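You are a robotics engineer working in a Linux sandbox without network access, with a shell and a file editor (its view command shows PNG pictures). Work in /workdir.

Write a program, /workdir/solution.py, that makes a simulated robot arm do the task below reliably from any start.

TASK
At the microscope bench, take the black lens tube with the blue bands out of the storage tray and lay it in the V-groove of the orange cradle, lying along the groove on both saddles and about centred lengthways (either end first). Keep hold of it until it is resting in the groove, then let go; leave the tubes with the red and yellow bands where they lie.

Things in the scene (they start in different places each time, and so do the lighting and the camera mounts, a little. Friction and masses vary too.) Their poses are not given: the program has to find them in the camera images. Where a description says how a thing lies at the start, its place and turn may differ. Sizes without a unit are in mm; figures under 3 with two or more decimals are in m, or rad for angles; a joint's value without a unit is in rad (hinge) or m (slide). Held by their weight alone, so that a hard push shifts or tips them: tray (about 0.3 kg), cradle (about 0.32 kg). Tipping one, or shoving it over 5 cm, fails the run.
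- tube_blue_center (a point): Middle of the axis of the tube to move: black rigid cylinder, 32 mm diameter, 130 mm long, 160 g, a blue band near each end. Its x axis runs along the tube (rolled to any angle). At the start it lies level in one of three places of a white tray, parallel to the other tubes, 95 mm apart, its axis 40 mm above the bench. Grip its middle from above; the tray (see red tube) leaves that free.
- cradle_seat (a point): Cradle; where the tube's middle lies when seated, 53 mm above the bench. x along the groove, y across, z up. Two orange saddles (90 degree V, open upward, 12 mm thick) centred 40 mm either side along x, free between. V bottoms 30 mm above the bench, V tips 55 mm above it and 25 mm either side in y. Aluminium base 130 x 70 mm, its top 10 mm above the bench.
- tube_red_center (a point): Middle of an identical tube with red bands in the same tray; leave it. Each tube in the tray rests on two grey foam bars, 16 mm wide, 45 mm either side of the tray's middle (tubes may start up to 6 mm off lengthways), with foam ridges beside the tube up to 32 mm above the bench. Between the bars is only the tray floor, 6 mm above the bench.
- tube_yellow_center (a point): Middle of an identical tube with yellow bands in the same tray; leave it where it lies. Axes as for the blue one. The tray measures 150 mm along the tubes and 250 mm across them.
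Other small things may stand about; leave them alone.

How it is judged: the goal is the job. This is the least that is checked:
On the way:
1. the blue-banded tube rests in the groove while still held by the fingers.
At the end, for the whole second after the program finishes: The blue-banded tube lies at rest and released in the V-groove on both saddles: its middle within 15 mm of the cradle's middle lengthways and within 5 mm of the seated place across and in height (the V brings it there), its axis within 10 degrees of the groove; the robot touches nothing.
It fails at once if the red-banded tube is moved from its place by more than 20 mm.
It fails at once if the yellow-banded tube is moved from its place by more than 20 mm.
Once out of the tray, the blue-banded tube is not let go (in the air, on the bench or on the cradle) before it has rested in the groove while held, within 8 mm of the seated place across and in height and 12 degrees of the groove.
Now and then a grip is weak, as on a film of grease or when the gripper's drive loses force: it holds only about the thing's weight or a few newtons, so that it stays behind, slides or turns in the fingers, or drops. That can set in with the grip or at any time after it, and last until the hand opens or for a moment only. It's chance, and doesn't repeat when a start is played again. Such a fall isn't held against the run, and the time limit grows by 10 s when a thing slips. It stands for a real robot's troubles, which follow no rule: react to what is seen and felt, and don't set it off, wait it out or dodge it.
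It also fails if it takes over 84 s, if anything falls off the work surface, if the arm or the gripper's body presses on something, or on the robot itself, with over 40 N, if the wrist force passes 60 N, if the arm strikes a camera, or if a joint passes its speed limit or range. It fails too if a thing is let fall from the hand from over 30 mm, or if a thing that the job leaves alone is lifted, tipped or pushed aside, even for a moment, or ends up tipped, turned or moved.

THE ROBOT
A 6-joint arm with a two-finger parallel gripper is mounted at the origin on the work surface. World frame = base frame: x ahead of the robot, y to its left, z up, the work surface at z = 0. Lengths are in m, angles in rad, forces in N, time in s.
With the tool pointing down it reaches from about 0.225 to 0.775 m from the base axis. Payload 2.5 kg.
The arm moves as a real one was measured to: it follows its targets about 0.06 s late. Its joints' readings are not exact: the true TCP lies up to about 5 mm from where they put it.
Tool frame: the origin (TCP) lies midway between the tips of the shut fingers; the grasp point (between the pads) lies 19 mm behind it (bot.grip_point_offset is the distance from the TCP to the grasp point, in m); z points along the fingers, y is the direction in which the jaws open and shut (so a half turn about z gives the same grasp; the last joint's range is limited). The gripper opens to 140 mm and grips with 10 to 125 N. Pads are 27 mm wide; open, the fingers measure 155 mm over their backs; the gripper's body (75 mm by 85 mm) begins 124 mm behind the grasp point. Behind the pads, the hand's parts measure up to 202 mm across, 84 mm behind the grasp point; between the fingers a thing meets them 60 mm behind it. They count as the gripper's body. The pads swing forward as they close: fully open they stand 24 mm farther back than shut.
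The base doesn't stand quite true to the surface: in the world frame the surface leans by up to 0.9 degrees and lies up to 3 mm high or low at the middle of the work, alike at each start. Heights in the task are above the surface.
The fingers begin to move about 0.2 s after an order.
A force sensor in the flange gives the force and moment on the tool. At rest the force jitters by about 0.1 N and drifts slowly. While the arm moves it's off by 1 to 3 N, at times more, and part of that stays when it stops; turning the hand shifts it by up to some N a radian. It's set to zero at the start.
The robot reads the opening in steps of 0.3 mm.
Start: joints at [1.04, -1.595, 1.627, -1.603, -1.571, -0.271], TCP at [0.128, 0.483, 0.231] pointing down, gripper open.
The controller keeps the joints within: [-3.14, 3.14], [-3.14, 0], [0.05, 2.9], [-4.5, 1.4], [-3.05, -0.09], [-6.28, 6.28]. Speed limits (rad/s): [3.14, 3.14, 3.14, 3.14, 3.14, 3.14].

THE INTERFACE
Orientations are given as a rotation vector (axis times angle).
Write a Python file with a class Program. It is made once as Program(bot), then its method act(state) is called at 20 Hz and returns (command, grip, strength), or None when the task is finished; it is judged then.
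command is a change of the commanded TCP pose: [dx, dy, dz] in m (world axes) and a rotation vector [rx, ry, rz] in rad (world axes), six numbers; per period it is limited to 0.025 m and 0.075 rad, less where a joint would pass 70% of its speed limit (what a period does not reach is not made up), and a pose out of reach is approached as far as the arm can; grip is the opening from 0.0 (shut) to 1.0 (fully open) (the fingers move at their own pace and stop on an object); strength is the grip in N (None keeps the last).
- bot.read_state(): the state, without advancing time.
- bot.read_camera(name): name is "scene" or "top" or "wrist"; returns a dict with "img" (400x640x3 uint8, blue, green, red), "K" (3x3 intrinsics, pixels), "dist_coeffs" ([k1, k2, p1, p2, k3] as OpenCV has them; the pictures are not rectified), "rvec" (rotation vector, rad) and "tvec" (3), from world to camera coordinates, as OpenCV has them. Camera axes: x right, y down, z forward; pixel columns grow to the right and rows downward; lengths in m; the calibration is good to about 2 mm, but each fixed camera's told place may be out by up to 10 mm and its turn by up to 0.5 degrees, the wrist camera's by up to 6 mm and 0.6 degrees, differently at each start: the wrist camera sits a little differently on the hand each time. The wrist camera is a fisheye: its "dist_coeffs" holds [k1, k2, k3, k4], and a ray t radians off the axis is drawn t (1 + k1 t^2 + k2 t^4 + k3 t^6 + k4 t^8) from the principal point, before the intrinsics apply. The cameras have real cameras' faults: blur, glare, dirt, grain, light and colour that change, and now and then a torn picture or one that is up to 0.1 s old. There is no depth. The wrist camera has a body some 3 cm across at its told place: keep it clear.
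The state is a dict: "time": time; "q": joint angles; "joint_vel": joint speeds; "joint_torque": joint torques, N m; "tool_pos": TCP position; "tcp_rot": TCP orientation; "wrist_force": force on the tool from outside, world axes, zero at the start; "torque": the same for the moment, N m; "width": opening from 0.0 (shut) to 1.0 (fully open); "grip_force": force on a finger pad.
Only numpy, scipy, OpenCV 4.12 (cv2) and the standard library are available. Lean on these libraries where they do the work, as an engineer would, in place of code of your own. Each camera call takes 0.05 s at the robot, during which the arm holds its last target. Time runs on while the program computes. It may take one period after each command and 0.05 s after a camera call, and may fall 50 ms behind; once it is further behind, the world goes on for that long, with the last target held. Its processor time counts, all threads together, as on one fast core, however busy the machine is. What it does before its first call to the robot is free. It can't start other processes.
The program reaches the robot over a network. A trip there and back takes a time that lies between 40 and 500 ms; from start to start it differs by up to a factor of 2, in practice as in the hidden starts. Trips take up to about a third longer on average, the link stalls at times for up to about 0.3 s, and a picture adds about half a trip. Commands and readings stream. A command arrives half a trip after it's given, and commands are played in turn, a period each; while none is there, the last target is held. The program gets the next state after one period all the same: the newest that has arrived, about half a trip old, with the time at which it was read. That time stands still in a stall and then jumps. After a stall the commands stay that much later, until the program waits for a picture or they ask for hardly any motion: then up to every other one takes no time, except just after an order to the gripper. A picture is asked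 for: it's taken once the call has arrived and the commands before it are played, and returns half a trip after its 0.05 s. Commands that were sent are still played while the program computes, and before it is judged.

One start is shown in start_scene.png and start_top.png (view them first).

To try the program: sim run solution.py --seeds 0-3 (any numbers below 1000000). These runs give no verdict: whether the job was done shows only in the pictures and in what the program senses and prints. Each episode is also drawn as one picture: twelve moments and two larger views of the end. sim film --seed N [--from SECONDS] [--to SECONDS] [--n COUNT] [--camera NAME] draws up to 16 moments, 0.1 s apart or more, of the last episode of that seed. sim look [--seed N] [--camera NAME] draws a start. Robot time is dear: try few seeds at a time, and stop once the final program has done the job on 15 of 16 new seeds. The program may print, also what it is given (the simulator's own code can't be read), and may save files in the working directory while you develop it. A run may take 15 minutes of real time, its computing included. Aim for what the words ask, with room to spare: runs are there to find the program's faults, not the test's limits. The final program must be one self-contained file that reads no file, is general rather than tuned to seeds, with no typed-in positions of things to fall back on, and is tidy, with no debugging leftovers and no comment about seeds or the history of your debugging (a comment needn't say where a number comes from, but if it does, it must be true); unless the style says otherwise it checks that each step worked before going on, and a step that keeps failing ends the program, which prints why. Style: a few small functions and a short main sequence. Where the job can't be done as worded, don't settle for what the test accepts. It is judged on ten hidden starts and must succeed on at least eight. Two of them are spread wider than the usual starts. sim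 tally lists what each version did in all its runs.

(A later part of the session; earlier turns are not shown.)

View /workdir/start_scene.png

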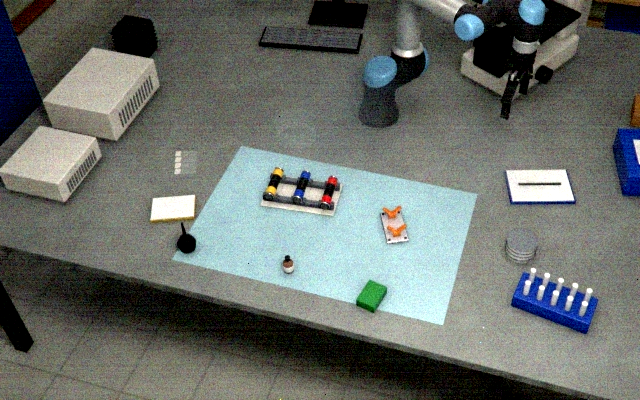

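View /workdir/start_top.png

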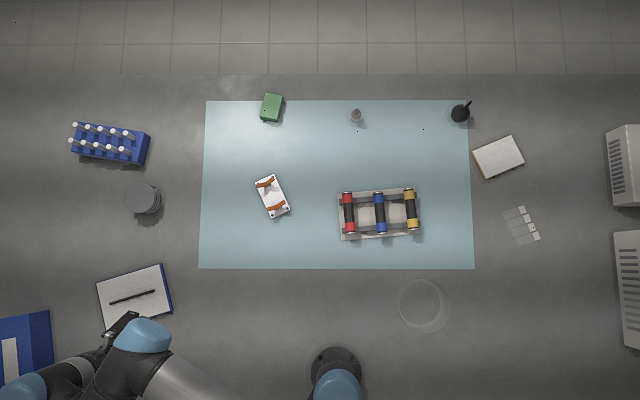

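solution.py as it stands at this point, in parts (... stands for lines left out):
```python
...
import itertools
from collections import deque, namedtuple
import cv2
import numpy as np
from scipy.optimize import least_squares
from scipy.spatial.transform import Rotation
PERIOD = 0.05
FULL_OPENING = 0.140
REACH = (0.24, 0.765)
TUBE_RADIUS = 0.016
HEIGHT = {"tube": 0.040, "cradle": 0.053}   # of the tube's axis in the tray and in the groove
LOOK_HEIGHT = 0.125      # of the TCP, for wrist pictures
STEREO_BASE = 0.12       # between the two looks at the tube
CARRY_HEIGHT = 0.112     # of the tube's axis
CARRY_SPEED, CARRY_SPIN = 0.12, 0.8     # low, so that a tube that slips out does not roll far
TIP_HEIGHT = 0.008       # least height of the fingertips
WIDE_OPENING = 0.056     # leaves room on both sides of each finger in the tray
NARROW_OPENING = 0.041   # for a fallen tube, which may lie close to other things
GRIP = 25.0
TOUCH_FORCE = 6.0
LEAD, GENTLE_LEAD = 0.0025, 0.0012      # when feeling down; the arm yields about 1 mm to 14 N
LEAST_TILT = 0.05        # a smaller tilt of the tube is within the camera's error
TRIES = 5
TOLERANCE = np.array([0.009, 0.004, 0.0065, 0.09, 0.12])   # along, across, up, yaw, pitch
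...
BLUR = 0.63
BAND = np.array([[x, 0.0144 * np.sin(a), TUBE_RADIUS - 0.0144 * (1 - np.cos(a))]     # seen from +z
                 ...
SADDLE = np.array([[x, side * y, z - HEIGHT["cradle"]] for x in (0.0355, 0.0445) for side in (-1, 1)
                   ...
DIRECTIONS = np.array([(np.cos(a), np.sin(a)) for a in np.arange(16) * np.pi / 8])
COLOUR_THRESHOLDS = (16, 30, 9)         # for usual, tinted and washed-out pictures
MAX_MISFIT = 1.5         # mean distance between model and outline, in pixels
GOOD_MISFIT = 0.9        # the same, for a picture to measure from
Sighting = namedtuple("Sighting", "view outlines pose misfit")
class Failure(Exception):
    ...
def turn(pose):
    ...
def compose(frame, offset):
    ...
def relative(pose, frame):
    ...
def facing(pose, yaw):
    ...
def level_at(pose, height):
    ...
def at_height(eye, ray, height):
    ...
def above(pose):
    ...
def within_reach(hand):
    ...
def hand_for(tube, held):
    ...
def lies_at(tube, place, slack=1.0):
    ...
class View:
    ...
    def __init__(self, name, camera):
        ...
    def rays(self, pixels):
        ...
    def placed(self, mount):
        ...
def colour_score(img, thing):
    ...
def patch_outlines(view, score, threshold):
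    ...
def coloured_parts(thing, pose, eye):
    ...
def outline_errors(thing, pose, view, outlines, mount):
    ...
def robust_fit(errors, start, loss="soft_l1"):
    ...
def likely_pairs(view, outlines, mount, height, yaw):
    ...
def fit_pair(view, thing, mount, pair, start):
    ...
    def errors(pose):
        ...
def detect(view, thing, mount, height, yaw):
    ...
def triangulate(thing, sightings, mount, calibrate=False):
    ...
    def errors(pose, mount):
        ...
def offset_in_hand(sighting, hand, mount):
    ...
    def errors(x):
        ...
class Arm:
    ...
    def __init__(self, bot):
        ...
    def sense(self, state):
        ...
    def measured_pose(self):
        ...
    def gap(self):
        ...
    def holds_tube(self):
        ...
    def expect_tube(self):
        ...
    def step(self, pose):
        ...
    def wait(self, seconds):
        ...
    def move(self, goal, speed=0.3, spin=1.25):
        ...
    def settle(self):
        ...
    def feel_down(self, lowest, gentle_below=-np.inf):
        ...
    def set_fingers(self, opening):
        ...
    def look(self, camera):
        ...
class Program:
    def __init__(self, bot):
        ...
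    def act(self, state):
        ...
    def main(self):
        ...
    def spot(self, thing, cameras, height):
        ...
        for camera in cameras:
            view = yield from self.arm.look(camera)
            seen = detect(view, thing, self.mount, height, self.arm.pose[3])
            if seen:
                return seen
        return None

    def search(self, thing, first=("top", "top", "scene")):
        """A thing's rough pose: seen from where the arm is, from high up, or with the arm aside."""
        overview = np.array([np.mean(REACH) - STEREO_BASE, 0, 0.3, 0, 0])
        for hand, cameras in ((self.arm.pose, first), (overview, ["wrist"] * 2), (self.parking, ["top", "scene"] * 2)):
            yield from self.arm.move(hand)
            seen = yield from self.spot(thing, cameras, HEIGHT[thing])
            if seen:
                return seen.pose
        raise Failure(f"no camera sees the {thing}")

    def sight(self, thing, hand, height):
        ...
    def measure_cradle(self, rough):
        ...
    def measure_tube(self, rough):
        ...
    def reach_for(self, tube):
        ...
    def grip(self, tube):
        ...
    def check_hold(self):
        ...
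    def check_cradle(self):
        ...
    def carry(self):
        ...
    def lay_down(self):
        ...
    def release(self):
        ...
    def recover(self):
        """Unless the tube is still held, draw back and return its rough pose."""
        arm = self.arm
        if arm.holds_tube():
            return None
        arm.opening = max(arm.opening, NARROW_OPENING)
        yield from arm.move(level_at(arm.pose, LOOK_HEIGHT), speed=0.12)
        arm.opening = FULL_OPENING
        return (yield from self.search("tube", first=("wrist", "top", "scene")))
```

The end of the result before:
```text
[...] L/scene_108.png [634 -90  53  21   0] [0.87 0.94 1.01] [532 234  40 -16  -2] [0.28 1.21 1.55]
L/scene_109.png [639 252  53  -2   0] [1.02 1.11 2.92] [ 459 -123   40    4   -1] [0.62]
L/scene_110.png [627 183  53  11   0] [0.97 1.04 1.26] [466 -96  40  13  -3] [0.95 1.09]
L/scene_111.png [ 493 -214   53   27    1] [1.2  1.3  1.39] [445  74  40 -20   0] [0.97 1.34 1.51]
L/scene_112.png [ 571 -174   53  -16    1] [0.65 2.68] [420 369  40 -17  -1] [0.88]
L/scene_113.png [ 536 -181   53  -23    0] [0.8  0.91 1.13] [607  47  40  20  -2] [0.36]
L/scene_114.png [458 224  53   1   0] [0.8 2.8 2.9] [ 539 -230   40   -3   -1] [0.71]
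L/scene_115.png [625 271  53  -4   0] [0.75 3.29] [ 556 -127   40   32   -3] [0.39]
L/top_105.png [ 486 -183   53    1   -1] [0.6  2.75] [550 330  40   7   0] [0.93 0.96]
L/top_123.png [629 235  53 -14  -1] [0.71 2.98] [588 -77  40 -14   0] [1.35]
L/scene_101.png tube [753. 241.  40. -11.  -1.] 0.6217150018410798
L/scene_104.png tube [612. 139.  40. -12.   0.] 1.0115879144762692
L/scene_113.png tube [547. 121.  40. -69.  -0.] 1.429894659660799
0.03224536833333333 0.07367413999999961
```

```bash
cd /workdir; sed -i 's/first=("top", "top", "scene")/first=("top", "top")/; s/first=("wrist", "top", "scene")/first=("wrist", "top")/' solution.py; cat -n solution.py; awk 'length>115' solution.py
```

```text
     1	"""Move the blue-banded lens tube from its tray into the V-groove of the orange cradle.
     2	
     3	Both things are found by fitting a model to their coloured parts (two blue bands, two orange
     4	saddles): roughly with a fixed camera, then closely with the wrist camera, whose mount is
     5	calibrated from two looks at the cradle half a turn apart. The tube is lowered until the
     6	groove is felt, and let go only once it is seen to lie there. A lost tube is fetched again.
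     7	
     8	A pose is [x, y, z, yaw, pitch], with its x axis along the tube or the groove. The hand's
     9	pose is that of the TCP, pointing down at zero pitch. Units are m, rad, N and s.
    10	"""
    11	import itertools
    12	from collections import deque, namedtuple
    13	
    14	import cv2
    15	import numpy as np
    16	from scipy.optimize import least_squares
    17	from scipy.spatial.transform import Rotation
    18	
    19	PERIOD = 0.05
    20	FULL_OPENING = 0.140
    21	REACH = (0.24, 0.765)
    22	TUBE_RADIUS = 0.016
    23	HEIGHT = {"tube": 0.040, "cradle": 0.053}   # of the tube's axis in the tray and in the groove
    24	
    25	LOOK_HEIGHT = 0.125      # of the TCP, for wrist pictures
    26	STEREO_BASE = 0.12       # between the two looks at the tube
    27	CARRY_HEIGHT = 0.112     # of the tube's axis
    28	CARRY_SPEED, CARRY_SPIN = 0.12, 0.8     # low, so that a tube that slips out does not roll far
    29	TIP_HEIGHT = 0.008       # least height of the fingertips
    30	WIDE_OPENING = 0.056     # leaves room on both sides of each finger in the tray
    31	NARROW_OPENING = 0.041   # for a fallen tube, which may lie close to other things
    32	GRIP = 25.0
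    33	TOUCH_FORCE = 6.0
    34	LEAD, GENTLE_LEAD = 0.0025, 0.0012      # when feeling down; the arm yields about 1 mm to 14 N
    35	LEAST_TILT = 0.05        # a smaller tilt of the tube is within the camera's error
    36	TRIES = 5
    37	TOLERANCE = np.array([0.009, 0.004, 0.0065, 0.09, 0.12])   # along, across, up, yaw, pitch
    38	
    39	# The coloured parts as they show in pictures: a rim of BLUR pixels round these shapes.
    40	BLUR = 0.63
    41	BAND = np.array([[x, 0.0144 * np.sin(a), TUBE_RADIUS - 0.0144 * (1 - np.cos(a))]     # seen from +z
    42	                 for x in (0.0313, 0.0548) for a in np.linspace(-1.29, 1.29, 13)])
    43	SADDLE = np.array([[x, side * y, z - HEIGHT["cradle"]] for x in (0.0355, 0.0445) for side in (-1, 1)
    44	                   for y, z in ((0.025, 0.055), (0.0286, 0.0514), (0.008, 0.013))])
    45	DIRECTIONS = np.array([(np.cos(a), np.sin(a)) for a in np.arange(16) * np.pi / 8])
    46	COLOUR_THRESHOLDS = (16, 30, 9)         # for usual, tinted and washed-out pictures
    47	MAX_MISFIT = 1.5         # mean distance between model and outline, in pixels
    48	GOOD_MISFIT = 0.9        # the same, for a picture to measure from
    49	
    50	Sighting = namedtuple("Sighting", "view outlines pose misfit")
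    51	
    52	
    53	class Failure(Exception):
    54	    """A step did not work."""
    55	
    56	
    57	# ---------------------------------------------------------------- geometry
    58	
    59	def turn(pose):
    60	    return Rotation.from_euler("ZY", pose[3:5])
    61	
    62	
    63	def compose(frame, offset):
    64	    """The pose at an offset (along, across, up, yaw, pitch) from another."""
    65	    return np.r_[frame[:3] + turn(frame).apply(offset[:3]), frame[3:] + offset[3:]]
    66	
    67	
    68	def relative(pose, frame):
    69	    """The offset of a pose from another."""
    70	    pose = facing(pose, frame[3])
    71	    return np.r_[turn(frame).inv().apply(pose[:3] - frame[:3]), pose[3:] - frame[3:]]
    72	
    73	
    74	def facing(pose, yaw):
    75	    """The same pose of a thing with two like ends, described from the end nearer to yaw."""
    76	    flips = round((yaw - pose[3]) / np.pi)
    77	    return np.r_[pose[:3], pose[3] + flips * np.pi, pose[4] * (-1) ** flips]
    78	
    79	
    80	def level_at(pose, height):
    81	    return np.r_[pose[:2], height, pose[3], 0.0]
    82	
    83	
    84	def at_height(eye, ray, height):
    85	    return eye + ray * (height - eye[2]) / ray[2]
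    86	
    87	
    88	def above(pose):
    89	    """The hand pose for looking at a thing, with the camera on the side away from the base."""
    90	    return level_at(facing(pose, np.arctan2(pose[1], pose[0])), LOOK_HEIGHT)
    91	
    92	
    93	def within_reach(hand):
    94	    radius = np.hypot(*hand[:2])
    95	    return np.r_[hand[:2] * np.clip(radius, *REACH) / radius, hand[2:]]
    96	
    97	
    98	def hand_for(tube, held):
    99	    """The hand pose that brings a tube, held at that offset, to a level pose."""
   100	    hand = np.r_[tube[:4], -held[4]]
   101	    return compose(hand, (-held[0], 0, -held[2], 0, 0))
   102	
   103	
   104	def lies_at(tube, place, slack=1.0):
   105	    return bool(np.all(abs(relative(tube, place)) < slack * TOLERANCE))
   106	
   107	
   108	# ---------------------------------------------------------------- vision
   109	
   110	class View:
   111	    """A picture and its camera."""
   112	
   113	    def __init__(self, name, camera):
   114	        self.img, self.K, self.dist = camera["img"], camera["K"], camera["dist_coeffs"]
   115	        self.on_wrist = name == "wrist"
   116	        self.axes = Rotation.from_rotvec(camera["rvec"]).inv().as_matrix()
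   117	        self.eye = -self.axes @ camera["tvec"]
   118	
   119	    def rays(self, pixels):
   120	        undistort = cv2.fisheye.undistortPoints if self.on_wrist else cv2.undistortPoints
   121	        return undistort(pixels.reshape(-1, 1, 2), self.K, self.dist)[:, 0]
   122	
   123	    def placed(self, mount):
   124	        """The camera's axes and place; mount shifts and turns the wrist camera in its own frame."""
   125	        if not self.on_wrist:
   126	            return self.axes, self.eye
   127	        return self.axes @ cv2.Rodrigues(mount[3:])[0], self.eye + self.axes @ mount[:3]
   128	
   129	
   130	def colour_score(img, thing):
   131	    """How blue (tube) or how orange (cradle) each pixel is."""
   132	    blue, green, red = cv2.split(cv2.GaussianBlur(img.astype(np.float32), (0, 0), 0.7))
   133	    score = blue - green - 0.6 * abs(green - red) if thing == "tube" else red - green
   134	    return cv2.morphologyEx(score, cv2.MORPH_CLOSE, np.ones((5, 5)))    # bridges glossy streaks
   135	
   136	
   137	def patch_outlines(view, score, threshold):
   138	    """Outlines, as rays, of the strongest patches of colour."""
   139	    _, labels, stats, _ = cv2.connectedComponentsWithStats(np.uint8(score > threshold))
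   140	    strength = np.bincount(labels.ravel(), score.ravel() - threshold)
   141	    sized = np.flatnonzero((stats[:, 4] > 25) & (stats[:, 4] < 4000))
   142	    outlines = []
   143	    for label in sized[np.argsort(-strength[sized])][:24]:
   144	        x, y, w, h = stats[label, :4]
   145	        left, top = max(x - 3, 0), max(y - 3, 0)
   146	        window = np.s_[top:y + h + 3, left:x + w + 3]
   147	        patch = labels[window] == label
   148	        edge_level = 0.46 * np.percentile(score[window][patch], 75)
   149	        nearby = score[window] * cv2.dilate(np.uint8(patch), np.ones((5, 5)))
   150	        mask = np.uint8(cv2.resize(nearby, None, fx=4, fy=4) > edge_level)
   151	        contours, _ = cv2.findContours(mask, cv2.RETR_EXTERNAL, cv2.CHAIN_APPROX_NONE)
   152	        least = 0.2 * max(map(cv2.contourArea, contours))
   153	        points = np.vstack([c for c in contours if cv2.contourArea(c) >= least])
   154	        outlines.append(view.rays((points + 0.5) / 4 - 0.5 + (left, top)))
   155	    return outlines
   156	
   157	
   158	def coloured_parts(thing, pose, eye):
   159	    """World points that span each of the thing's two coloured parts, as seen from eye."""
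   160	    axes = turn(pose).as_matrix()
   161	    part = SADDLE
   162	    if thing == "tube":
   163	        _, across, up = (eye - pose[:3]) @ axes
   164	        part = Rotation.from_euler("x", np.arctan2(-across, up)).apply(BAND)
   165	    return [pose[:3] + (part * (end, 1, 1)) @ axes.T for end in (1, -1)]
   166	
   167	
   168	def outline_errors(thing, pose, view, outlines, mount):
   169	    """Pixels by which the model's parts stand out beyond the two outlines, all round."""
   170	    axes, eye = view.placed(mount)
   171	    errors = []
   172	    for part, outline in zip(coloured_parts(thing, pose, eye), outlines):
   173	        points = (part - eye) @ axes
   174	        rays = points[:, :2] / points[:, 2:]
   175	        errors.append((rays @ DIRECTIONS.T).max(0) - (outline @ DIRECTIONS.T).max(0))
   176	    return np.concatenate(errors) * view.K[0, 0] + BLUR
   177	
   178	
   179	def robust_fit(errors, start, loss="soft_l1"):
   180	    return least_squares(errors, start, loss=loss, f_scale=0.7, x_scale="jac", ftol=1e-4, max_nfev=30).x
   181	
   182	
   183	def likely_pairs(view, outlines, mount, height, yaw):
   184	    """Pairs of patches within reach and about as far apart as the parts, each with a rough pose."""
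   185	    axes, eye = view.placed(mount)
   186	    places = [at_height(eye, axes @ np.r_[outline.mean(0), 1], height) for outline in outlines]
   187	    for i, j in itertools.permutations(range(len(outlines)), 2):
   188	        middle, span = (places[i] + places[j]) / 2, places[i] - places[j]
   189	        if (REACH[0] - 0.04 < np.hypot(*middle[:2]) < REACH[1] + 0.04 and 0.055 < np.linalg.norm(span) < 0.115
   190	                and span[:2] @ (np.cos(yaw), np.sin(yaw)) >= 0):
   191	            yield (outlines[i], outlines[j]), facing(np.r_[middle, np.arctan2(span[1], span[0]), 0], yaw)
   192	
   193	
   194	def fit_pair(view, thing, mount, pair, start):
   195	    """The model fitted to two patches. Only the wrist camera is near enough to judge height."""
   196	    def errors(pose):
   197	        return outline_errors(thing, pose, view, pair, mount)
   198	
   199	    spread = 0.01 if view.on_wrist else 0.001
   200	    pose = robust_fit(lambda p: np.r_[errors(p), (p[2] - start[2]) / spread, p[4] / 0.03], start)
   201	    return Sighting(view, pair, pose, abs(errors(pose)).mean())
   202	
   203	
   204	def detect(view, thing, mount, height, yaw):
   205	    """The pair of patches that looks most like the thing at about that height, or None."""
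   206	    score, found = colour_score(view.img, thing), []
   207	    for threshold in COLOUR_THRESHOLDS:
   208	        pairs = likely_pairs(view, patch_outlines(view, score, threshold), mount, height, yaw)
   209	        found += [fit_pair(view, thing, mount, pair, start) for pair, start in itertools.islice(pairs, 12)]
   210	        if any(s.misfit < GOOD_MISFIT for s in found):
   211	            break
   212	    return min((s for s in found if s.misfit < MAX_MISFIT), key=lambda s: s.misfit, default=None)
   213	
   214	
   215	def triangulate(thing, sightings, mount, calibrate=False):
   216	    """The pose, and if asked the camera mount, that explain several wrist pictures."""
   217	    start = sightings[0].pose
   218	    pairs = [s.outlines if np.cos(s.pose[3] - start[3]) > 0 else s.outlines[::-1] for s in sightings]
   219	
   220	    def errors(pose, mount):
   221	        return np.concatenate([outline_errors(thing, pose, s.view, pair, mount)
   222	                               for s, pair in zip(sightings, pairs)])
   223	
   224	    if calibrate:
   225	        spread = np.repeat([0.003, 0.005], 3)
   226	        x = robust_fit(lambda x: np.r_[errors(np.r_[x[:4], 0], x[4:]), x[4:] / spread], np.r_[start[:4], mount])
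   227	        pose, mount = np.r_[x[:4], 0], x[4:]
   228	    else:
   229	        pose = robust_fit(lambda p: errors(p, mount), start)
   230	    if abs(errors(pose, mount)).mean() > GOOD_MISFIT:
   231	        raise Failure(f"the pictures of the {thing} disagree")
   232	    return pose, mount
   233	
   234	
   235	def offset_in_hand(sighting, hand, mount):
   236	    """Where the tube is between the fingers, which fix its yaw and may hide part of a band."""
   237	    def errors(x):
   238	        return outline_errors("tube", compose(hand, np.insert(x, 3, 0)), sighting.view, sighting.outlines, mount)
   239	
   240	    return np.insert(robust_fit(errors, np.delete(relative(sighting.pose, hand), 3), "cauchy"), 3, 0)
   241	
   242	
   243	# ---------------------------------------------------------------- the arm
   244	
   245	class Arm:
   246	    """Motions, as generators that yield one change of the commanded pose per period."""
   247	
   248	    def __init__(self, bot):
   249	        self.bot = bot
   250	        self.opening = FULL_OPENING
   251	        self.lifts = deque(maxlen=4)
   252	        self.sense(bot.read_state())
   253	        self.pose = np.zeros(5)
   254	        self.pose = self.measured_pose()
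   255	
   256	    def sense(self, state):
   257	        self.state = state
   258	        self.lifts.append(state["wrist_force"][2])
   259	
   260	    def measured_pose(self):
   261	        yaw, pitch, _ = Rotation.from_rotvec(self.state["tcp_rot"]).as_euler("ZYX")
   262	        yaw += 2 * np.pi * round((self.pose[3] - yaw) / (2 * np.pi))
   263	        return np.r_[self.state["tool_pos"], yaw, pitch]
   264	
   265	    def gap(self):
   266	        return self.state["width"] * FULL_OPENING
   267	
   268	    def holds_tube(self):
   269	        return self.opening == 0 and abs(self.gap() - 2 * TUBE_RADIUS) < 0.006
   270	
   271	    def expect_tube(self):
   272	        if not self.holds_tube():
   273	            raise Failure("the tube is not between the fingers")
   274	
   275	    def step(self, pose):
   276	        change = np.r_[pose[:3] - self.pose[:3], (turn(pose) * turn(self.pose).inv()).as_rotvec()]
   277	        self.pose = pose
   278	        return change
   279	
   280	    def wait(self, seconds):
   281	        for _ in range(round(seconds / PERIOD)):
   282	            yield np.zeros(6)
   283	
   284	    def move(self, goal, speed=0.3, spin=1.25):
   285	        """A straight move that ramps up to its speed or spin and down again."""
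   286	        start, way, held = self.pose, goal - self.pose, self.holds_tube()
   287	        steps = int(np.ceil(max(np.linalg.norm(way[:3]) / speed, np.linalg.norm(way[3:]) / spin) / PERIOD))
   288	        if not steps:
   289	            return
   290	        pace = np.convolve(np.ones(steps), np.hanning(12)[1:-1])
   291	        for share in np.cumsum(pace) / pace.sum():
   292	            if held:
   293	                self.expect_tube()
   294	            yield self.step(start + way * share)
   295	
   296	    def settle(self):
   297	        """Wait until the readings show the arm at rest on its target."""
   298	        for _ in range(50):
   299	            yield np.zeros(6)
   300	            if (np.linalg.norm(self.state["tool_pos"] - self.pose[:3]) < 0.001
   301	                    and abs(self.state["joint_vel"]).max() < 0.02):
   302	                return (yield from self.wait(0.2))
   303	        raise Failure("the arm does not reach its target")
   304	
   305	    def feel_down(self, lowest, gentle_below=-np.inf):
   306	        """Go down until something is touched (True) or to the lowest height (False).
   307	
   308	        The target leads the last reading by little, which bounds the force however late
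   309	        the readings are."""
   310	        held = self.holds_tube()
   311	        yield from self.settle()
   312	        free, deadline = np.mean(self.lifts), self.state["time"] + 20
   313	        while np.mean(self.lifts) - free < TOUCH_FORCE:
   314	            height = self.state["tool_pos"][2]
   315	            if held:
   316	                self.expect_tube()
   317	            if height < lowest + 0.0005 or self.state["time"] > deadline:
   318	                return False
   319	            lead = GENTLE_LEAD if height < gentle_below else LEAD
   320	            target = max(self.pose[2] - lead / 4, height - lead, lowest)
   321	            yield self.step(np.r_[self.pose[:2], min(target, self.pose[2]), self.pose[3:]])
   322	        return True
   323	
   324	    def set_fingers(self, opening):
   325	        """Order an opening and wait until the fingers are there or have stopped on something."""
   326	        self.opening = opening
   327	        before, gaps = self.gap(), deque(maxlen=5)
   328	        for _ in range(50):
   329	            yield np.zeros(6)
   330	            gaps.append((self.state["time"], self.gap()))
   331	            seconds, travel = np.ptp(gaps, axis=0)
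   332	            stopped = abs(self.gap() - before) > 0.003 and travel < 0.0005 and seconds > 0.15
   333	            if stopped or abs(self.gap() - opening) < 0.002:
   334	                return
   335	        raise Failure("the fingers do not move")
   336	
   337	    def look(self, camera):
   338	        yield from self.wait(0.35)
   339	        view = View(camera, self.bot.read_camera(camera))
   340	        self.sense(self.bot.read_state())
   341	        if self.opening > 0:
   342	            self.pose = self.measured_pose()    # takes up what the controller's limits cut off
   343	        return view
   344	
   345	
   346	# ---------------------------------------------------------------- the job
   347	
   348	class Program:
   349	    def __init__(self, bot):
   350	        self.arm = Arm(bot)
   351	        self.grasp_offset = bot.grip_point_offset
   352	        self.parking = self.arm.pose
   353	        self.mount = np.zeros(6)
   354	        self.slot = None        # pose of the tube in the tray
   355	        self.seat = None        # pose of the tube in the groove
   356	        self.held = None        # offset of the tube from the hand
   357	        self.bias = None        # what the wrist camera misjudges that offset by
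   358	        self.steps = self.main()
   359	
   360	    def act(self, state):
   361	        self.arm.sense(state)
   362	        try:
   363	            return next(self.steps), self.arm.opening / FULL_OPENING, GRIP
   364	        except StopIteration:
   365	            print("Done: the blue-banded tube lies in the groove.")
   366	        except Failure as why:
   367	            print(f"Giving up: {why}.")
   368	        return None
   369	
   370	    def main(self):
   371	        cradle = yield from self.search("cradle")
   372	        tube = yield from self.search("tube")
   373	        yield from self.measure_cradle(cradle)
   374	        for attempt in range(TRIES):
   375	            try:
   376	                if attempt:
   377	                    tube = yield from self.recover()
   378	                if not self.arm.holds_tube():
   379	                    tube = yield from self.measure_tube(tube)
   380	                    yield from self.reach_for(tube)
   381	                    yield from self.grip(tube)
   382	                if not lies_at(compose(self.arm.pose, self.held), self.seat):
   383	                    yield from self.carry()
   384	                yield from self.lay_down()
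   385	                return (yield from self.release())
   386	            except Failure as why:
   387	                print(f"Try {attempt + 1} failed at {self.arm.state['time']:.0f} s: {why}.")
   388	        raise Failure(f"{TRIES} tries failed")
   389	
   390	    def spot(self, thing, cameras, height):
   391	        """The first sighting of a thing in pictures from these cameras, or None."""
   392	        for camera in cameras:
   393	            view = yield from self.arm.look(camera)
   394	            seen = detect(view, thing, self.mount, height, self.arm.pose[3])
   395	            if seen:
   396	                return seen
   397	        return None
   398	
   399	    def search(self, thing, first=("top", "top")):
   400	        """A thing's rough pose: seen from where the arm is, from high up, or with the arm aside."""
   401	        overview = np.array([np.mean(REACH) - STEREO_BASE, 0, 0.3, 0, 0])
   402	        for hand, cameras in ((self.arm.pose, first), (overview, ["wrist"] * 2), (self.parking, ["top", "scene"] * 2)):
   403	            yield from self.arm.move(hand)
   404	            seen = yield from self.spot(thing, cameras, HEIGHT[thing])
   405	            if seen:
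   406	                return seen.pose
   407	        raise Failure(f"no camera sees the {thing}")
   408	
   409	    def sight(self, thing, hand, height):
   410	        """A close sighting from a hand pose, or from near it if glare or dirt is in the way."""
   411	        for along, across in ((0, 0), (-0.045, 0.02), (-0.07, -0.04)):
   412	            yield from self.arm.move(within_reach(compose(hand, (along, across, 0, 0, 0))))
   413	            seen = yield from self.spot(thing, ["wrist"], height)
   414	            if seen and seen.misfit < GOOD_MISFIT:
   415	                return seen
   416	        raise Failure(f"the wrist camera does not see the {thing}")
   417	
   418	    def measure_cradle(self, rough):
   419	        """Find the seat and the wrist camera's mount from two looks half a turn apart."""
   420	        for _ in range(TRIES):
   421	            try:
   422	                first = yield from self.sight("cradle", above(rough) + (0, 0, 0, np.pi, 0), HEIGHT["cradle"])
   423	                hand = level_at(facing(first.pose, above(rough)[3]), LOOK_HEIGHT)
   424	                second = yield from self.sight("cradle", hand, HEIGHT["cradle"])
   425	                self.seat, self.mount = triangulate("cradle", (first, second), self.mount, calibrate=True)
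   426	                return
   427	            except Failure as why:
   428	                print(f"Measuring the cradle failed: {why}.")
   429	                rough = yield from self.search("cradle")
   430	        raise Failure("the cradle cannot be measured")
   431	
   432	    def measure_tube(self, rough):
   433	        """The tube's pose from two looks along it."""
   434	        first = yield from self.sight("tube", compose(above(rough), (-STEREO_BASE, 0, 0, 0, 0)), rough[2])
   435	        hand = level_at(facing(first.pose, self.arm.pose[3]), LOOK_HEIGHT)
   436	        second = yield from self.sight("tube", hand, first.pose[2])
   437	        tube, _ = triangulate("tube", (first, second), self.mount)
   438	        if abs(tube[4]) < LEAST_TILT:
   439	            tube = level_at(tube, tube[2])
   440	        if self.slot is None:
   441	            self.slot = tube
   442	        return tube
   443	
   444	    def reach_for(self, tube):
   445	        """Bring the fingers down round the tube's middle; by feel if it has fallen somewhere."""
   446	        arm = self.arm
   447	        if not REACH[0] < np.hypot(*tube[:2]) < REACH[1]:
   448	            raise Failure("the tube is out of reach")
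   449	        to_seat = relative(self.seat, tube)
   450	        if np.hypot(*to_seat[:2]) < 0.06:       # keep the fingers between the saddles
   451	            tube = compose(tube, (np.clip(to_seat[0], -0.014, 0.014), 0, 0, 0, 0))
   452	        grasp = level_at(facing(tube, arm.pose[3]), max(tube[2] - self.grasp_offset, TIP_HEIGHT))
   453	        clear = lies_at(tube, self.slot) or lies_at(tube, self.seat)
   454	        arm.opening = WIDE_OPENING if clear else NARROW_OPENING
   455	        yield from arm.move(level_at(grasp, LOOK_HEIGHT - 0.015))
   456	        if clear:
   457	            return (yield from arm.move(grasp, speed=0.08))
   458	        yield from arm.move(level_at(grasp, max(tube[2] + TUBE_RADIUS, HEIGHT["tube"])), speed=0.08)
   459	        if (yield from arm.feel_down(grasp[2])):
   460	            yield from arm.move(level_at(grasp, arm.state["tool_pos"][2] + 0.002))
   461	        if arm.pose[2] > tube[2] - 0.003:
   462	            raise Failure("something is in the fingers' way")
   463	
   464	    def grip(self, tube):
   465	        """Shut the fingers on the tube and note how it looks in the hand.
   466	
   467	        A weak grip is taken anew, but only in the tray: elsewhere the tube is not to be let go."""
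   468	        arm = self.arm
   469	        self.held = relative(tube, arm.pose) * (1, 0, 1, 0, 1)
   470	        for _ in range(TRIES):
   471	            yield from arm.set_fingers(0.0)
   472	            seen = yield from self.spot("tube", ["wrist"], tube[2])
   473	            arm.expect_tube()
   474	            self.bias = offset_in_hand(seen, arm.measured_pose(), self.mount) - self.held if seen else np.zeros(5)
   475	            if arm.state["grip_force"] > GRIP / 2 or not lies_at(tube, self.slot):
   476	                return
   477	            print("The grip is weak; gripping again.")
   478	            yield from arm.set_fingers(WIDE_OPENING)
   479	        raise Failure("the grip stays weak")
   480	
   481	    def check_hold(self):
   482	        """Make sure that the tube is still held, and note it if it has moved in the fingers."""
   483	        seen = yield from self.spot("tube", ["wrist"], compose(self.arm.pose, self.held)[2])
   484	        self.arm.expect_tube()
   485	        if seen:
   486	            now = offset_in_hand(seen, self.arm.measured_pose(), self.mount) - self.bias
   487	            if np.any(abs(now - self.held)[::2] > (0.003, 0.003, LEAST_TILT)):
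   488	                self.held = now * (1, 0, 1, 0, 1)
   489	
   490	    def check_cradle(self):
   491	        """Look past the held tube at the cradle, and follow it if it has been knocked."""
   492	        hand = compose(level_at(facing(self.seat, self.arm.pose[3]), LOOK_HEIGHT), (-STEREO_BASE, 0.06, 0, 0, 0))
   493	        yield from self.arm.move(within_reach(hand), CARRY_SPEED, CARRY_SPIN)
   494	        seen = yield from self.spot("cradle", ["wrist"], self.seat[2])
   495	        if seen and seen.misfit < GOOD_MISFIT:
   496	            _, eye = seen.view.placed(self.mount)
   497	            self.seat = np.r_[at_height(eye, seen.pose[:3] - eye, self.seat[2]), seen.pose[3], 0]
   498	
   499	    def carry(self):
   500	        """Lift the tube and bring it over the groove."""
   501	        arm = self.arm
   502	        yield from arm.move(level_at(arm.pose, max(CARRY_HEIGHT - self.held[2], arm.pose[2])), speed=0.08)
   503	        yield from arm.settle()
   504	        arm.expect_tube()
   505	        if np.linalg.norm(arm.pose[:2] - self.seat[:2]) < 0.12:
   506	            yield from self.check_cradle()
   507	        over_groove = level_at(facing(self.seat, arm.pose[3]), CARRY_HEIGHT)
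   508	        yield from arm.move(hand_for(over_groove, self.held), CARRY_SPEED, CARRY_SPIN)
   509	        yield from self.check_hold()
   510	        yield from arm.move(hand_for(over_groove, self.held), CARRY_SPEED, CARRY_SPIN)
   511	
   512	    def lay_down(self):
   513	        """Lower the tube until the groove bears it, and check that it lies there."""
   514	        arm = self.arm
   515	        goal = hand_for(facing(self.seat, arm.pose[3]), self.held)
   516	        over_fallen_tube = self.seat[2] + TUBE_RADIUS + 0.005     # the fingertips go by feel below this
   517	        start = max(min(arm.pose[2], over_fallen_tube), goal[2] + 0.007)
   518	        yield from arm.move(np.r_[goal[:2], start, goal[3:]], speed=0.06)
   519	        if (yield from arm.feel_down(goal[2] - 0.008, gentle_below=goal[2] + 0.007)):
   520	            pressed = arm.state["tool_pos"][2] - GENTLE_LEAD      # so that both saddles bear
   521	            yield from arm.move(np.r_[goal[:2], pressed, goal[3:]])
   522	        yield from self.check_hold()
   523	        if not lies_at(compose(arm.measured_pose(), self.held), self.seat):
   524	            raise Failure("the tube does not lie in the groove")
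   525	
   526	    def release(self):
   527	        """Let go, draw back, and check the result."""
   528	        gripped = self.held[2] > 0.003
   529	        yield from self.arm.set_fingers(WIDE_OPENING)
   530	        yield from self.arm.move(level_at(self.arm.pose, LOOK_HEIGHT), speed=0.15)
   531	        if not gripped:
   532	            raise Failure("the tube slid off the fingertips before it lay in the groove")
   533	        self.arm.opening = FULL_OPENING
   534	        seen = yield from self.sight("tube", self.arm.pose, self.seat[2])
   535	        if not lies_at(seen.pose, self.seat, slack=1.3):
   536	            raise Failure("the tube did not stay in the groove")
   537	
   538	    def recover(self):
   539	        """Unless the tube is still held, draw back and return its rough pose."""
   540	        arm = self.arm
   541	        if arm.holds_tube():
   542	            return None
   543	        arm.opening = max(arm.opening, NARROW_OPENING)
   544	        yield from arm.move(level_at(arm.pose, LOOK_HEIGHT), speed=0.12)
   545	        arm.opening = FULL_OPENING
   546	        return (yield from self.search("tube", first=("wrist", "top")))
        for hand, cameras in ((self.arm.pose, first), (overview, ["wrist"] * 2), (self.parking, ["top", "scene"] * 2)):
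```

```bash
cd /workdir; python3 - <<'E'
s=open('solution.py').read()
def rep(a,b):
    global s
    assert s.count(a)==1,a
    s=s.replace(a,b)
s=s.replace("self.lifts","self.up_forces")
rep("groove is felt, and let go only once it is seen to lie there. A lost tube is fetched again.","groove is felt, and let go only if it then lies at the seat. A lost tube is fetched again.")
rep("    sized = np.flatnonzero((stats[:, 4] > 25) & (stats[:, 4] < 4000))\n","    areas = stats[1:, cv2.CC_STAT_AREA]\n    sized = 1 + np.flatnonzero((areas > 25) & (areas < 4000))\n")
rep("        self.bias = None        # what the wrist camera misjudges that offset by","        self.bias = np.zeros(5)     # what the wrist camera misjudges that offset by")
rep("""        self.mount = np.zeros(6)
        self.slot = None        # pose of the tube in the tray
        self.seat = None        # pose of the tube in the groove
        self.held = None        # offset""","""        self.mount = np.zeros(6)    # correction of the wrist camera's told place and turn
        self.slot = None            # pose of the tube in the tray
        self.seat = None            # pose of the tube in the groove
        self.held = None            # offset""")
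rep("""        for hand, cameras in ((self.arm.pose, first), (overview, ["wrist"] * 2), (self.parking, ["top", "scene"] * 2)):
""","""        stations = (self.arm.pose, first), (overview, ["wrist"] * 2), (self.parking, ["top", "scene"] * 2)
        for hand, cameras in stations:
""")
rep("""        self.pose = np.zeros(5)
        self.pose = self.measured_pose()
""","""        self.pose = self.measured_pose(near_yaw=0.0)
""")
rep("""    def measured_pose(self):
        yaw, pitch, _ = Rotation.from_rotvec(self.state["tcp_rot"]).as_euler("ZYX")
        yaw += 2 * np.pi * round((self.pose[3] - yaw) / (2 * np.pi))
""","""    def measured_pose(self, near_yaw=None):
        near_yaw = self.pose[3] if near_yaw is None else near_yaw
        yaw, pitch, _ = Rotation.from_rotvec(self.state["tcp_rot"]).as_euler("ZYX")
        yaw += 2 * np.pi * round((near_yaw - yaw) / (2 * np.pi))
""")
rep("TOLERANCE = np.array([0.009, 0.004, 0.0065, 0.09, 0.12])   # along, across, up, yaw, pitch\n","TOLERANCE = np.array([0.009, 0.004, 0.0065, 0.09, 0.12])   # along, across, up, yaw, pitch\nIN_GRIP = np.array([1, 0, 1, 0, 1])     # of those five, the ones that the fingers do not fix\n")
s=s.replace("* (1, 0, 1, 0, 1)","* IN_GRIP")
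rep("np.any(abs(now - self.held)[::2] > (0.003, 0.003, LEAST_TILT))","np.any(abs(now - self.held)[IN_GRIP == 1] > (0.003, 0.003, LEAST_TILT))")
open('solution.py','w').write(s)
E
for c in "123 0.88" "15 0.72" "16 0.42"; do set -- $c; (cat solution.py hook.py inj.py; echo FRAC=$2) > dev.py; sim run dev.py --seeds $1 | grep -v 'log d'; done
```

```text
seed 123: ran (51.28 s, 0.84 s of it while the program computed)
  peaks (forces smoothed over 0.04 s; joint_speed as a share of its limit): {'wrist_N': 12.76, 'joint_speed': 0.46}
  printed:
      0.1 detect cradle F [627.6 230.3  52.9 -13.2  -1.1] 0.72
      1.2 detect tube F [593.5 -84.3  39.9 -12.1   0.4] 1.27
      4.7 detect cradle W [626.6 214.4  53.  167.7   0.4] 0.19
      8.9 detect cradle W [624.1 217.2  54.5 -12.9  -1. ] 0.24
      8.9 triangulate cradle [625.4 215.9  53.6 167.4   0. ] [ 0.9 -1.4 -0.3  0.3  0.4 -0. ]
     11.6 detect tube W [585.5 -98.7  43.5 -13.8   0.9] 0.61
     13.6 detect tube W [588.3 -99.9  48.4 -13.8  -4.7] 0.37
     13.6 triangulate tube [586.2 -99.   40.9 -13.7  -0.8] [ 0.9 -1.4 -0.3  0.3  0.4 -0. ]
     13.6 lies_at [0. 0. 0. 0. 0.] True
     17.9 detect tube W [588.  -98.8  46.1 -14.1  -4. ] 0.4
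     17.9 offset_in_hand [ 1.8  0.4 24.5  0.  -4.3]
     17.9 lies_at [0. 0. 0. 0. 0.] True
    The grip is weak; gripping again.
     20.9 detect tube W [588.3 -98.9  46.6 -14.1  -4.3] 0.41
     20.9 offset_in_hand [ 2.1  0.4 25.   0.  -4.5]
     20.9 lies_at [0. 0. 0. 0. 0.] True
    The grip is weak; gripping again.
     23.9 detect tube W [588.2 -98.6  46.1 -14.4  -4. ] 0.48
     23.9 offset_in_hand [ 1.8  0.6 24.3  0.  -4.2]
     23.9 lies_at [-30.6 315.9 -12.7  -1.   -0. ] False
    INJECT 29.35 [621.3 183.2  93.2 -12.7   0. ]
     30.2 detect tube W None None
    Try 1 failed at 31 s: the tube is not between the fingers.
     32.3 detect tube W [627.4 218.   58.3 -12.4  -3. ] 0.28
     34.3 detect tube W [626.3 219.1  58.  -12.2   1. ] 0.53
     36.3 detect tube W [627.5 217.9  59.2 -12.3  -2.3] 0.34
     36.3 triangulate tube [626.7 218.6  56.2 -12.2  -0.5] [ 0.9 -1.4 -0.3  0.3  0.4 -0. ]
     36.3 lies_at [-36.4 318.2  15.2   1.5   0. ] False
     36.3 lies_at [ 0.  -3.   2.6  0.4 -0. ] True
     40.4 detect tube W [628.1 218.4  60.9 -12.8  -4.4] 0.28
     40.4 offset_in_hand [ 2.2 -0.1 23.7  0.  -4.5]
     40.4 lies_at [-0.7 -3.   2.6  0.4 -0. ] True
     45.9 detect tube W [627.  215.9  60.5 -13.   -4.3] 0.29
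     45.9 offset_in_hand [ 2.2 -0.1 23.8  0.  -4.5]
     45.9 lies_at [-0.3 -0.3  2.5  0.   0.1] True
     48.9 detect tube W [627.  215.3  59.7 -12.7  -3.7] 0.27
     48.9 lies_at [-1.7  0.2  6.1 -0.1  3.7] True
    Done: the blue-banded tube lies in the groove.
seed 123 drawn, picture: /workdir/pics/film_23_123.png
1 run
seed 15: ran (61.21 s, 1.23 s of it while the program computed)
  peaks (forces smoothed over 0.04 s; joint_speed as a share of its limit): {'wrist_N': 12.05, 'joint_speed': 0.43}
  printed:
      0.2 detect cradle F [ 637.4 -202.5   52.9   -8.1   -0.8] 0.63
      1.1 detect tube F [522.3  75.3  39.9 -13.8   0.2] 0.58
      5.5 detect cradle W [ 637.8 -220.1   50.6  171.4    2.9] 0.38
      9.4 detect cradle W [ 635.4 -206.9   52.1   -9.2    0.8] 0.18
      9.4 triangulate cradle [ 636.5 -213.5   51.7  171.1    0. ] [ 5.7 -0.5 -0.1  5.7  1.9 -0. ]
     12.2 detect tube W [522.3  66.7  47.3 -13.7   2.2] 0.7
     14.2 detect tube W [524.4  65.8  49.3 -14.1  -3.4] 0.28
     14.2 triangulate tube [523.   66.6  44.1 -13.9  -0.3] [ 5.7 -0.5 -0.1  5.7  1.9 -0. ]
     14.2 lies_at [0. 0. 0. 0. 0.] True
     18.2 detect tube W [525.1  66.2  49.2 -15.8  -3.8] 1.12
     18.2 offset_in_hand [ 2.3 -1.1 24.8  0.  -3.8]
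     18.2 lies_at [ 155.6 -259.    -7.6   -5.    -0. ] False
    INJECT 23.2 [ 606.5 -139.3   93.2  -10.2    0. ]
    Try 1 failed at 24 s: the tube is not between the fingers.
     24.9 detect tube W [650.7  13.4  25.4 -10.8  -2.8] 0.29
     27.3 detect tube W [651.4  25.5  20.3  -7.7   0.9] 0.39
     29.2 detect tube W [652.6  25.4  21.7  -7.6  -1.6] 0.26
     29.2 triangulate tube [651.8  25.6  18.7  -7.6  -0.1] [ 5.7 -0.5 -0.1  5.7  1.9 -0. ]
     29.2 lies_at [134.8  -8.8 -25.4   6.3   0. ] False
     29.2 lies_at [  22.1 -238.6  -33.1    1.3   -0. ] False
     40.1 detect tube W [653.7  25.3  23.2  -9.   -3.2] 0.78
     40.1 offset_in_hand [ 2.2 -1.  15.9  0.  -3.4]
     40.1 lies_at [  22.1 -238.6  -33.1    1.3   -0. ] False
     46.0 detect tube W [ 638.6 -213.5  117.1  -10.6   -3.7] 0.63
     46.0 offset_in_hand [ 2.3 -0.7 16.4  0.  -3.4]
     55.6 detect tube W [ 638.8 -213.4   57.9  -11.    -3.4] 0.64
     55.6 offset_in_hand [ 2.  -0.6 15.6  0.  -2.8]
     55.6 lies_at [-0.4  0.2  2.2  0.   0.1] True
     59.0 detect tube W [ 637.9 -214.9   58.    -9.    -3. ] 0.3
     59.0 lies_at [-1.6  1.2  6.3 -0.1  3. ] True
    Done: the blue-banded tube lies in the groove.
seed 15 drawn, picture: /workdir/pics/film_24_15.png
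1 run
seed 16: ran (56.26 s)
  peaks (forces smoothed over 0.04 s; joint_speed as a share of its limit): {'wrist_N': 14.09, 'joint_speed': 0.56}
  printed:
      0.2 detect cradle F [584.  182.4  52.9  20.1  -0.3] 0.37
      1.1 detect tube F [ 537.8 -364.4   39.9  152.9   -0.2] 0.58
      4.4 detect cradle W [595.9 187.4  55.1 199.7  -1.1] 0.2
      8.3 detect cradle W [586.2 185.9  54.2  19.9   0.7] 0.17
      8.3 triangulate cradle [591.  186.6  54.  199.8   0. ] [ 0.7 -4.4 -0.4  1.2  0.8  0.1]
     11.4 detect tube W [ 540.7 -360.4   39.7  -27.3    0. ] 0.41
     13.2 detect tube W [ 541.3 -360.6   40.7  -27.2   -0.1] 0.3
     13.2 triangulate tube [ 540.9 -360.4   39.3  -27.2    0.4] [ 0.7 -4.4 -0.4  1.2  0.8  0.1]
     13.2 lies_at [0. 0. 0. 0. 0.] True
     17.1 detect tube W [ 541.8 -361.4   41.5  -27.4   -1.4] 0.42
     17.1 offset_in_hand [ 1.4 -0.5 21.4  0.  -1.6]
     17.1 lies_at [232.5 497.6 -14.7 -47.   -0. ] False
    INJECT 21.8083 [ 562.4 -125.6   93.2   -7.     0. ]
    Try 1 failed at 22 s: the tube is not between the fingers.
     23.5 detect tube W [566.8 -21.7  19.6  -4.6  -0.2] 0.24
     25.3 detect tube W [567.2  -9.2  16.9  -4.4   0.1] 0.26
     27.1 detect tube W [567.3  -8.9  17.7  -4.4  -0.1] 0.29
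     27.1 triangulate tube [567.2  -9.   17.1  -4.4   0.3] [ 0.7 -4.4 -0.4  1.2  0.8  0.1]
     27.1 lies_at [-137.3  324.5  -22.2   22.9    0. ] False
     27.1 lies_at [ 88.7 176.  -36.9 -24.2  -0. ] False
     37.2 detect tube W [567.8 -10.   18.3  -4.3  -0.5] 0.51
     37.2 offset_in_hand [ 0.8 -0.8 10.5  0.  -0.9]
     37.2 lies_at [ 88.7 176.  -36.9 -24.2  -0. ] False
     42.4 detect tube W [592.1 186.3 114.1  19.6  -1.4] 0.46
     42.4 offset_in_hand [ 1.5 -0.7 12.6  0.  -2.1]
     51.6 detect tube W [592.6 186.5  56.2  19.3  -0.8] 0.44
     51.6 offset_in_hand [ 1.4 -0.8 11.7  0.  -1. ]
     51.6 lies_at [-0.5  0.   0.7  0.   0.1] True
     54.2 detect tube W [592.2 185.3  55.2  19.5  -0.2] 0.32
     54.2 lies_at [-0.7  1.6  1.2 -0.3  0.2] True
    Done: the blue-banded tube lies in the groove.
seed 16 drawn, picture: /workdir/pics/film_25_16.png
1 run
```

```bash
cd /workdir; python3 - <<'E'
s=open('solution.py').read()
def rep(a,b):
    global s
    assert s.count(a)==1,a
    s=s.replace(a,b)
rep("""        seen = yield from self.sight("tube", self.arm.pose, self.seat[2])
        if not lies_at(seen.pose, self.seat, slack=1.3):
""","""        tube = yield from self.measure_tube(self.seat)
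        if not lies_at(tube, self.seat):
""")
rep("def lies_at(tube, place, slack=1.0):","def lies_at(tube, place):")
rep("< slack * TOLERANCE","< TOLERANCE")
rep("""            tube = compose(tube, (np.clip(to_seat[0], -0.014, 0.014), 0, 0, 0, 0))
""","""            tube = compose(tube, (np.clip(to_seat[0], -0.014, 0.014), 0, 0, 0, 0))
        if lies_at(tube, self.seat):            # it fell into the groove and shows where that now is
            self.seat = level_at(tube, tube[2])
""")
open('solution.py','w').write(s)
E
cat > off.py <<'E'

_mc=_P.measure_cradle
def _off(s,r):
    yield from _mc(s,r)
    s.seat=compose(s.seat,(0,.010,0,.05,0))
_P.measure_cradle=_off
E
cat solution.py hook.py off.py > dev.py; sim run dev.py --seeds 17 | grep -v 'log d'; (cat solution.py hook.py inj.py; echo FRAC=0.8) > dev.py; sim run dev.py --seeds 18 | grep -v 'log d'
```

```text
seed 17: ran (47.53 s, 0.15 s of it while the program computed)
  peaks (forces smoothed over 0.04 s; joint_speed as a share of its limit): {'wrist_N': 17.82, 'joint_speed': 0.56}
  printed:
      0.1 detect cradle F [ 442.7 -155.8   52.9    6.5   -0.1] 0.49
      1.2 detect tube F [586.1  94.4  39.9  -1.3   0.3] 0.55
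      5.2 detect cradle W [ 449.  -171.4   56.9  186.1   -1.5] 0.21
      9.3 detect cradle W [ 454.3 -169.9   56.3    6.3    0.8] 0.22
      9.3 triangulate cradle [ 451.5 -170.7   56.7  186.3    0. ] [ 0.4  2.1  0.3 -2.3  0.2 -0.1]
     11.8 detect tube W [597.7  80.2  40.   -1.8  -0.3] 0.38
     13.8 detect tube W [596.7  81.   41.5  -1.7   0.2] 0.43
     13.8 triangulate tube [597.1  80.5  42.3  -1.8   0.4] [ 0.4  2.1  0.3 -2.3  0.2 -0.1]
     13.8 lies_at [-184.1 -234.8  -14.4  -10.9   -0. ] False
     13.8 lies_at [0. 0. 0. 0. 0.] True
     18.1 detect tube W [597.6  82.4  43.3  -2.3  -0. ] 0.67
     18.1 offset_in_hand [ 0.3  1.9 18.9  0.   0.4]
     18.1 lies_at [-184.1 -234.8  -14.4  -10.9   -0. ] False
     24.1 detect tube W [ 452.3 -178.4  112.3    8.5   -0.2] 0.77
     24.1 offset_in_hand [ 0.3  1.6 19.2  0.  -0.4]
     39.4 detect tube W [ 452.6 -178.6   54.3    8.5    0.2] 0.72
     39.4 offset_in_hand [-0.3  2.1 18.   0.   0.8]
     39.4 lies_at [-0.5  0.4 -2.2  0.   0.1] True
     43.2 detect tube W [ 452.4 -180.3   52.3    8.9   -0.2] 0.44
     45.2 detect tube W [ 451.9 -180.2   52.9    9.2    0.7] 0.46
     45.2 triangulate tube [ 452.1 -180.4   53.4    9.     0.8] [ 0.4  2.1  0.3 -2.3  0.2 -0.1]
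     45.2 lies_at [ 0.4 -0.3 -3.3 -0.1 -0. ] True
    Done: the blue-banded tube lies in the groove.
seed 17 drawn, picture: /workdir/pics/film_26_17.png
1 run
seed 18: ran (68.4 s, 0.05 s of it while the program computed)
  peaks (forces smoothed over 0.04 s; joint_speed as a share of its limit): {'wrist_N': 18.68, 'joint_speed': 0.59}
  printed:
      0.1 detect cradle F [454.8 157.9  52.9   4.3  -0.1] 0.49
      1.2 detect tube F [ 653.5 -263.7   39.9  137.5   -0.8] 0.35
      4.4 detect cradle W [458.7 151.   55.1 184.1   1.7] 0.26
      8.7 detect cradle W [449.1 149.   55.6   3.7   1.1] 0.19
      8.7 triangulate cradle [453.9 150.   55.3 183.9   0. ] [-0.6 -2.2 -0.4  8.8 -0.2  0.1]
     11.4 detect tube W [ 652.5 -276.9   41.7  -42.9   -0.2] 0.35
     13.5 detect tube W [ 652.8 -276.4   38.1  -42.4    0.2] 0.31
     13.5 triangulate tube [ 652.9 -277.    40.1  -42.7   -1.3] [-0.6 -2.2 -0.4  8.8 -0.2  0.1]
     13.5 lies_at [-169.4  439.6  -15.2  -46.6   -0. ] False
     13.5 lies_at [0. 0. 0. 0. 0.] True
     17.8 detect tube W [ 653.3 -277.7   44.8  -43.    -3.3] 0.38
     17.8 offset_in_hand [ 0.8 -0.4 24.   0.  -3.8]
     17.8 lies_at [-169.4  439.6  -15.2  -46.6   -0. ] False
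    INJECT 24.025 [492.9  66.3  93.2  -5.2   0. ]
    Try 1 failed at 25 s: the tube is not between the fingers.
     25.9 detect tube W [489.7  36.9  20.    3.9  -0.3] 0.36
     28.0 detect tube W [489.9  32.6  18.3   3.7  -0.3] 0.23
     30.0 detect tube W [489.4  33.   18.    3.7   0.3] 0.34
     30.0 triangulate tube [489.7  32.8  18.9   3.7  -0.2] [-0.6 -2.2 -0.4  8.8 -0.2  0.1]
     30.0 lies_at [-27.8 119.4 -36.4  -0.2  -0. ] False
     30.0 lies_at [-330.   116.8  -21.3   46.4    0. ] False
     30.0 lies_at [-27.8 119.4 -36.4  -0.2  -0. ] False
     42.8 detect tube W [489.6  32.7  21.3   3.2  -1.5] 0.3
     42.8 offset_in_hand [-0.2 -0.1 13.4  0.  -1.7]
     42.8 lies_at [-27.8 119.4 -36.4  -0.2  -0. ] False
     47.8 detect tube W [453.6 149.5 113.8   4.1  -1.8] 0.53
     47.8 offset_in_hand [ 0.2 -0.5 13.5  0.  -2.8]
     60.1 detect tube W [455.5 150.2  61.5   3.5  -3.5] 0.39
     60.1 offset_in_hand [ 1.2 -0.2 16.3  0.  -3.9]
     60.1 lies_at [-0.6 -0.1  1.1  0.   0.1] True
     64.0 detect tube W [454.4 149.1  57.3   3.7  -0.5] 0.3
     66.0 detect tube W [454.5 149.9  56.3   3.6  -0.5] 0.24
     66.0 triangulate tube [454.6 149.5  56.7   3.6  -1.2] [-0.6 -2.2 -0.4  8.8 -0.2  0.1]
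     66.0 lies_at [-0.7  0.6  1.4 -0.3 -0. ] True
    Done: the blue-banded tube lies in the groove.
seed 18 drawn, picture: /workdir/pics/film_27_18.png
1 run
```

```bash
cd /workdir; python3 - <<'E'
s=open('solution.py').read()
a="        if np.linalg.norm(arm.pose[:2] - self.seat[:2]) < 0.12:\n"
assert a in s
s=s.replace(a,"        if np.linalg.norm(arm.pose[:2] - self.seat[:2]) < 0.17:     # it fell there, or would not seat\n")
open('solution.py','w').write(s)
E
(sed 's/< 0.17: /< 9: /' solution.py; cat hook.py; sed 's/(0,.010,0,.05,0)/(.015,.025,0,.2,0)/' off.py) > dev.py; sim run dev.py --seeds 19 | grep -v 'log d'
```

```text
seed 19: ran (49.33 s, 0.21 s of it while the program computed)
  peaks (forces smoothed over 0.04 s; joint_speed as a share of its limit): {'wrist_N': 16.03, 'joint_speed': 0.56}
  printed:
      0.1 detect cradle F [429.8 280.2  52.9   2.5  -0.1] 0.4
      1.2 detect tube F [471.8 -73.4  39.9 142.7  -0.2] 0.53
      4.3 detect cradle W [427.7 265.3  53.7 181.6   0.6] 0.19
      8.5 detect cradle W [424.8 272.2  54.    1.7   0.7] 0.22
      8.5 triangulate cradle [426.2 268.8  54.1 181.6   0. ] [ 2.9 -0.6 -0.1  2.3  1.9  0.1]
     11.1 detect tube W [462.8 -88.6  40.6 -38.3  -0.2] 0.34
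     13.1 detect tube W [462.6 -87.6  37.7 -38.3   0. ] 0.36
     13.1 triangulate tube [462.9 -88.4  40.2 -38.3  -1.3] [ 2.9 -0.6 -0.1  2.3  1.9  0.1]
     13.1 lies_at [ 25.5 334.7 -13.8 -51.4  -0. ] False
     13.1 lies_at [0. 0. 0. 0. 0.] True
     17.4 detect tube W [461.7 -86.9  39.2 -39.9  -0.9] 0.8
     17.4 offset_in_hand [-1.7 -0.6 17.8  0.  -0.9]
     17.4 lies_at [ 25.5 334.7 -13.8 -51.4  -0. ] False
     24.5 detect cradle W [426.6 268.3  56.3   1.6  -1.7] 0.24
     27.3 detect tube W [425.  268.  110.5   0.3  -1.3] 0.95
     27.3 offset_in_hand [-1.3 -1.  19.1  0.  -2. ]
     41.1 detect tube W [426.  268.5  54.7   0.1  -1.6] 0.89
     41.1 offset_in_hand [-1.3 -0.9 19.1  0.  -2. ]
     41.1 lies_at [ 0.7  0.2  1.5  0.  -0.1] True
     44.9 detect tube W [427.4 266.5  55.1   1.4  -0.1] 0.37
     47.0 detect tube W [426.4 267.   52.6   1.2  -0.2] 0.4
     47.0 triangulate tube [427.3 266.7  55.2   1.3  -1.5] [ 2.9 -0.6 -0.1  2.3  1.9  0.1]
     47.0 lies_at [ 0.1 -1.6  1.1 -0.3  0. ] True
    Done: the blue-banded tube lies in the groove.
seed 19 drawn, picture: /workdir/pics/film_28_19.png
1 run
```

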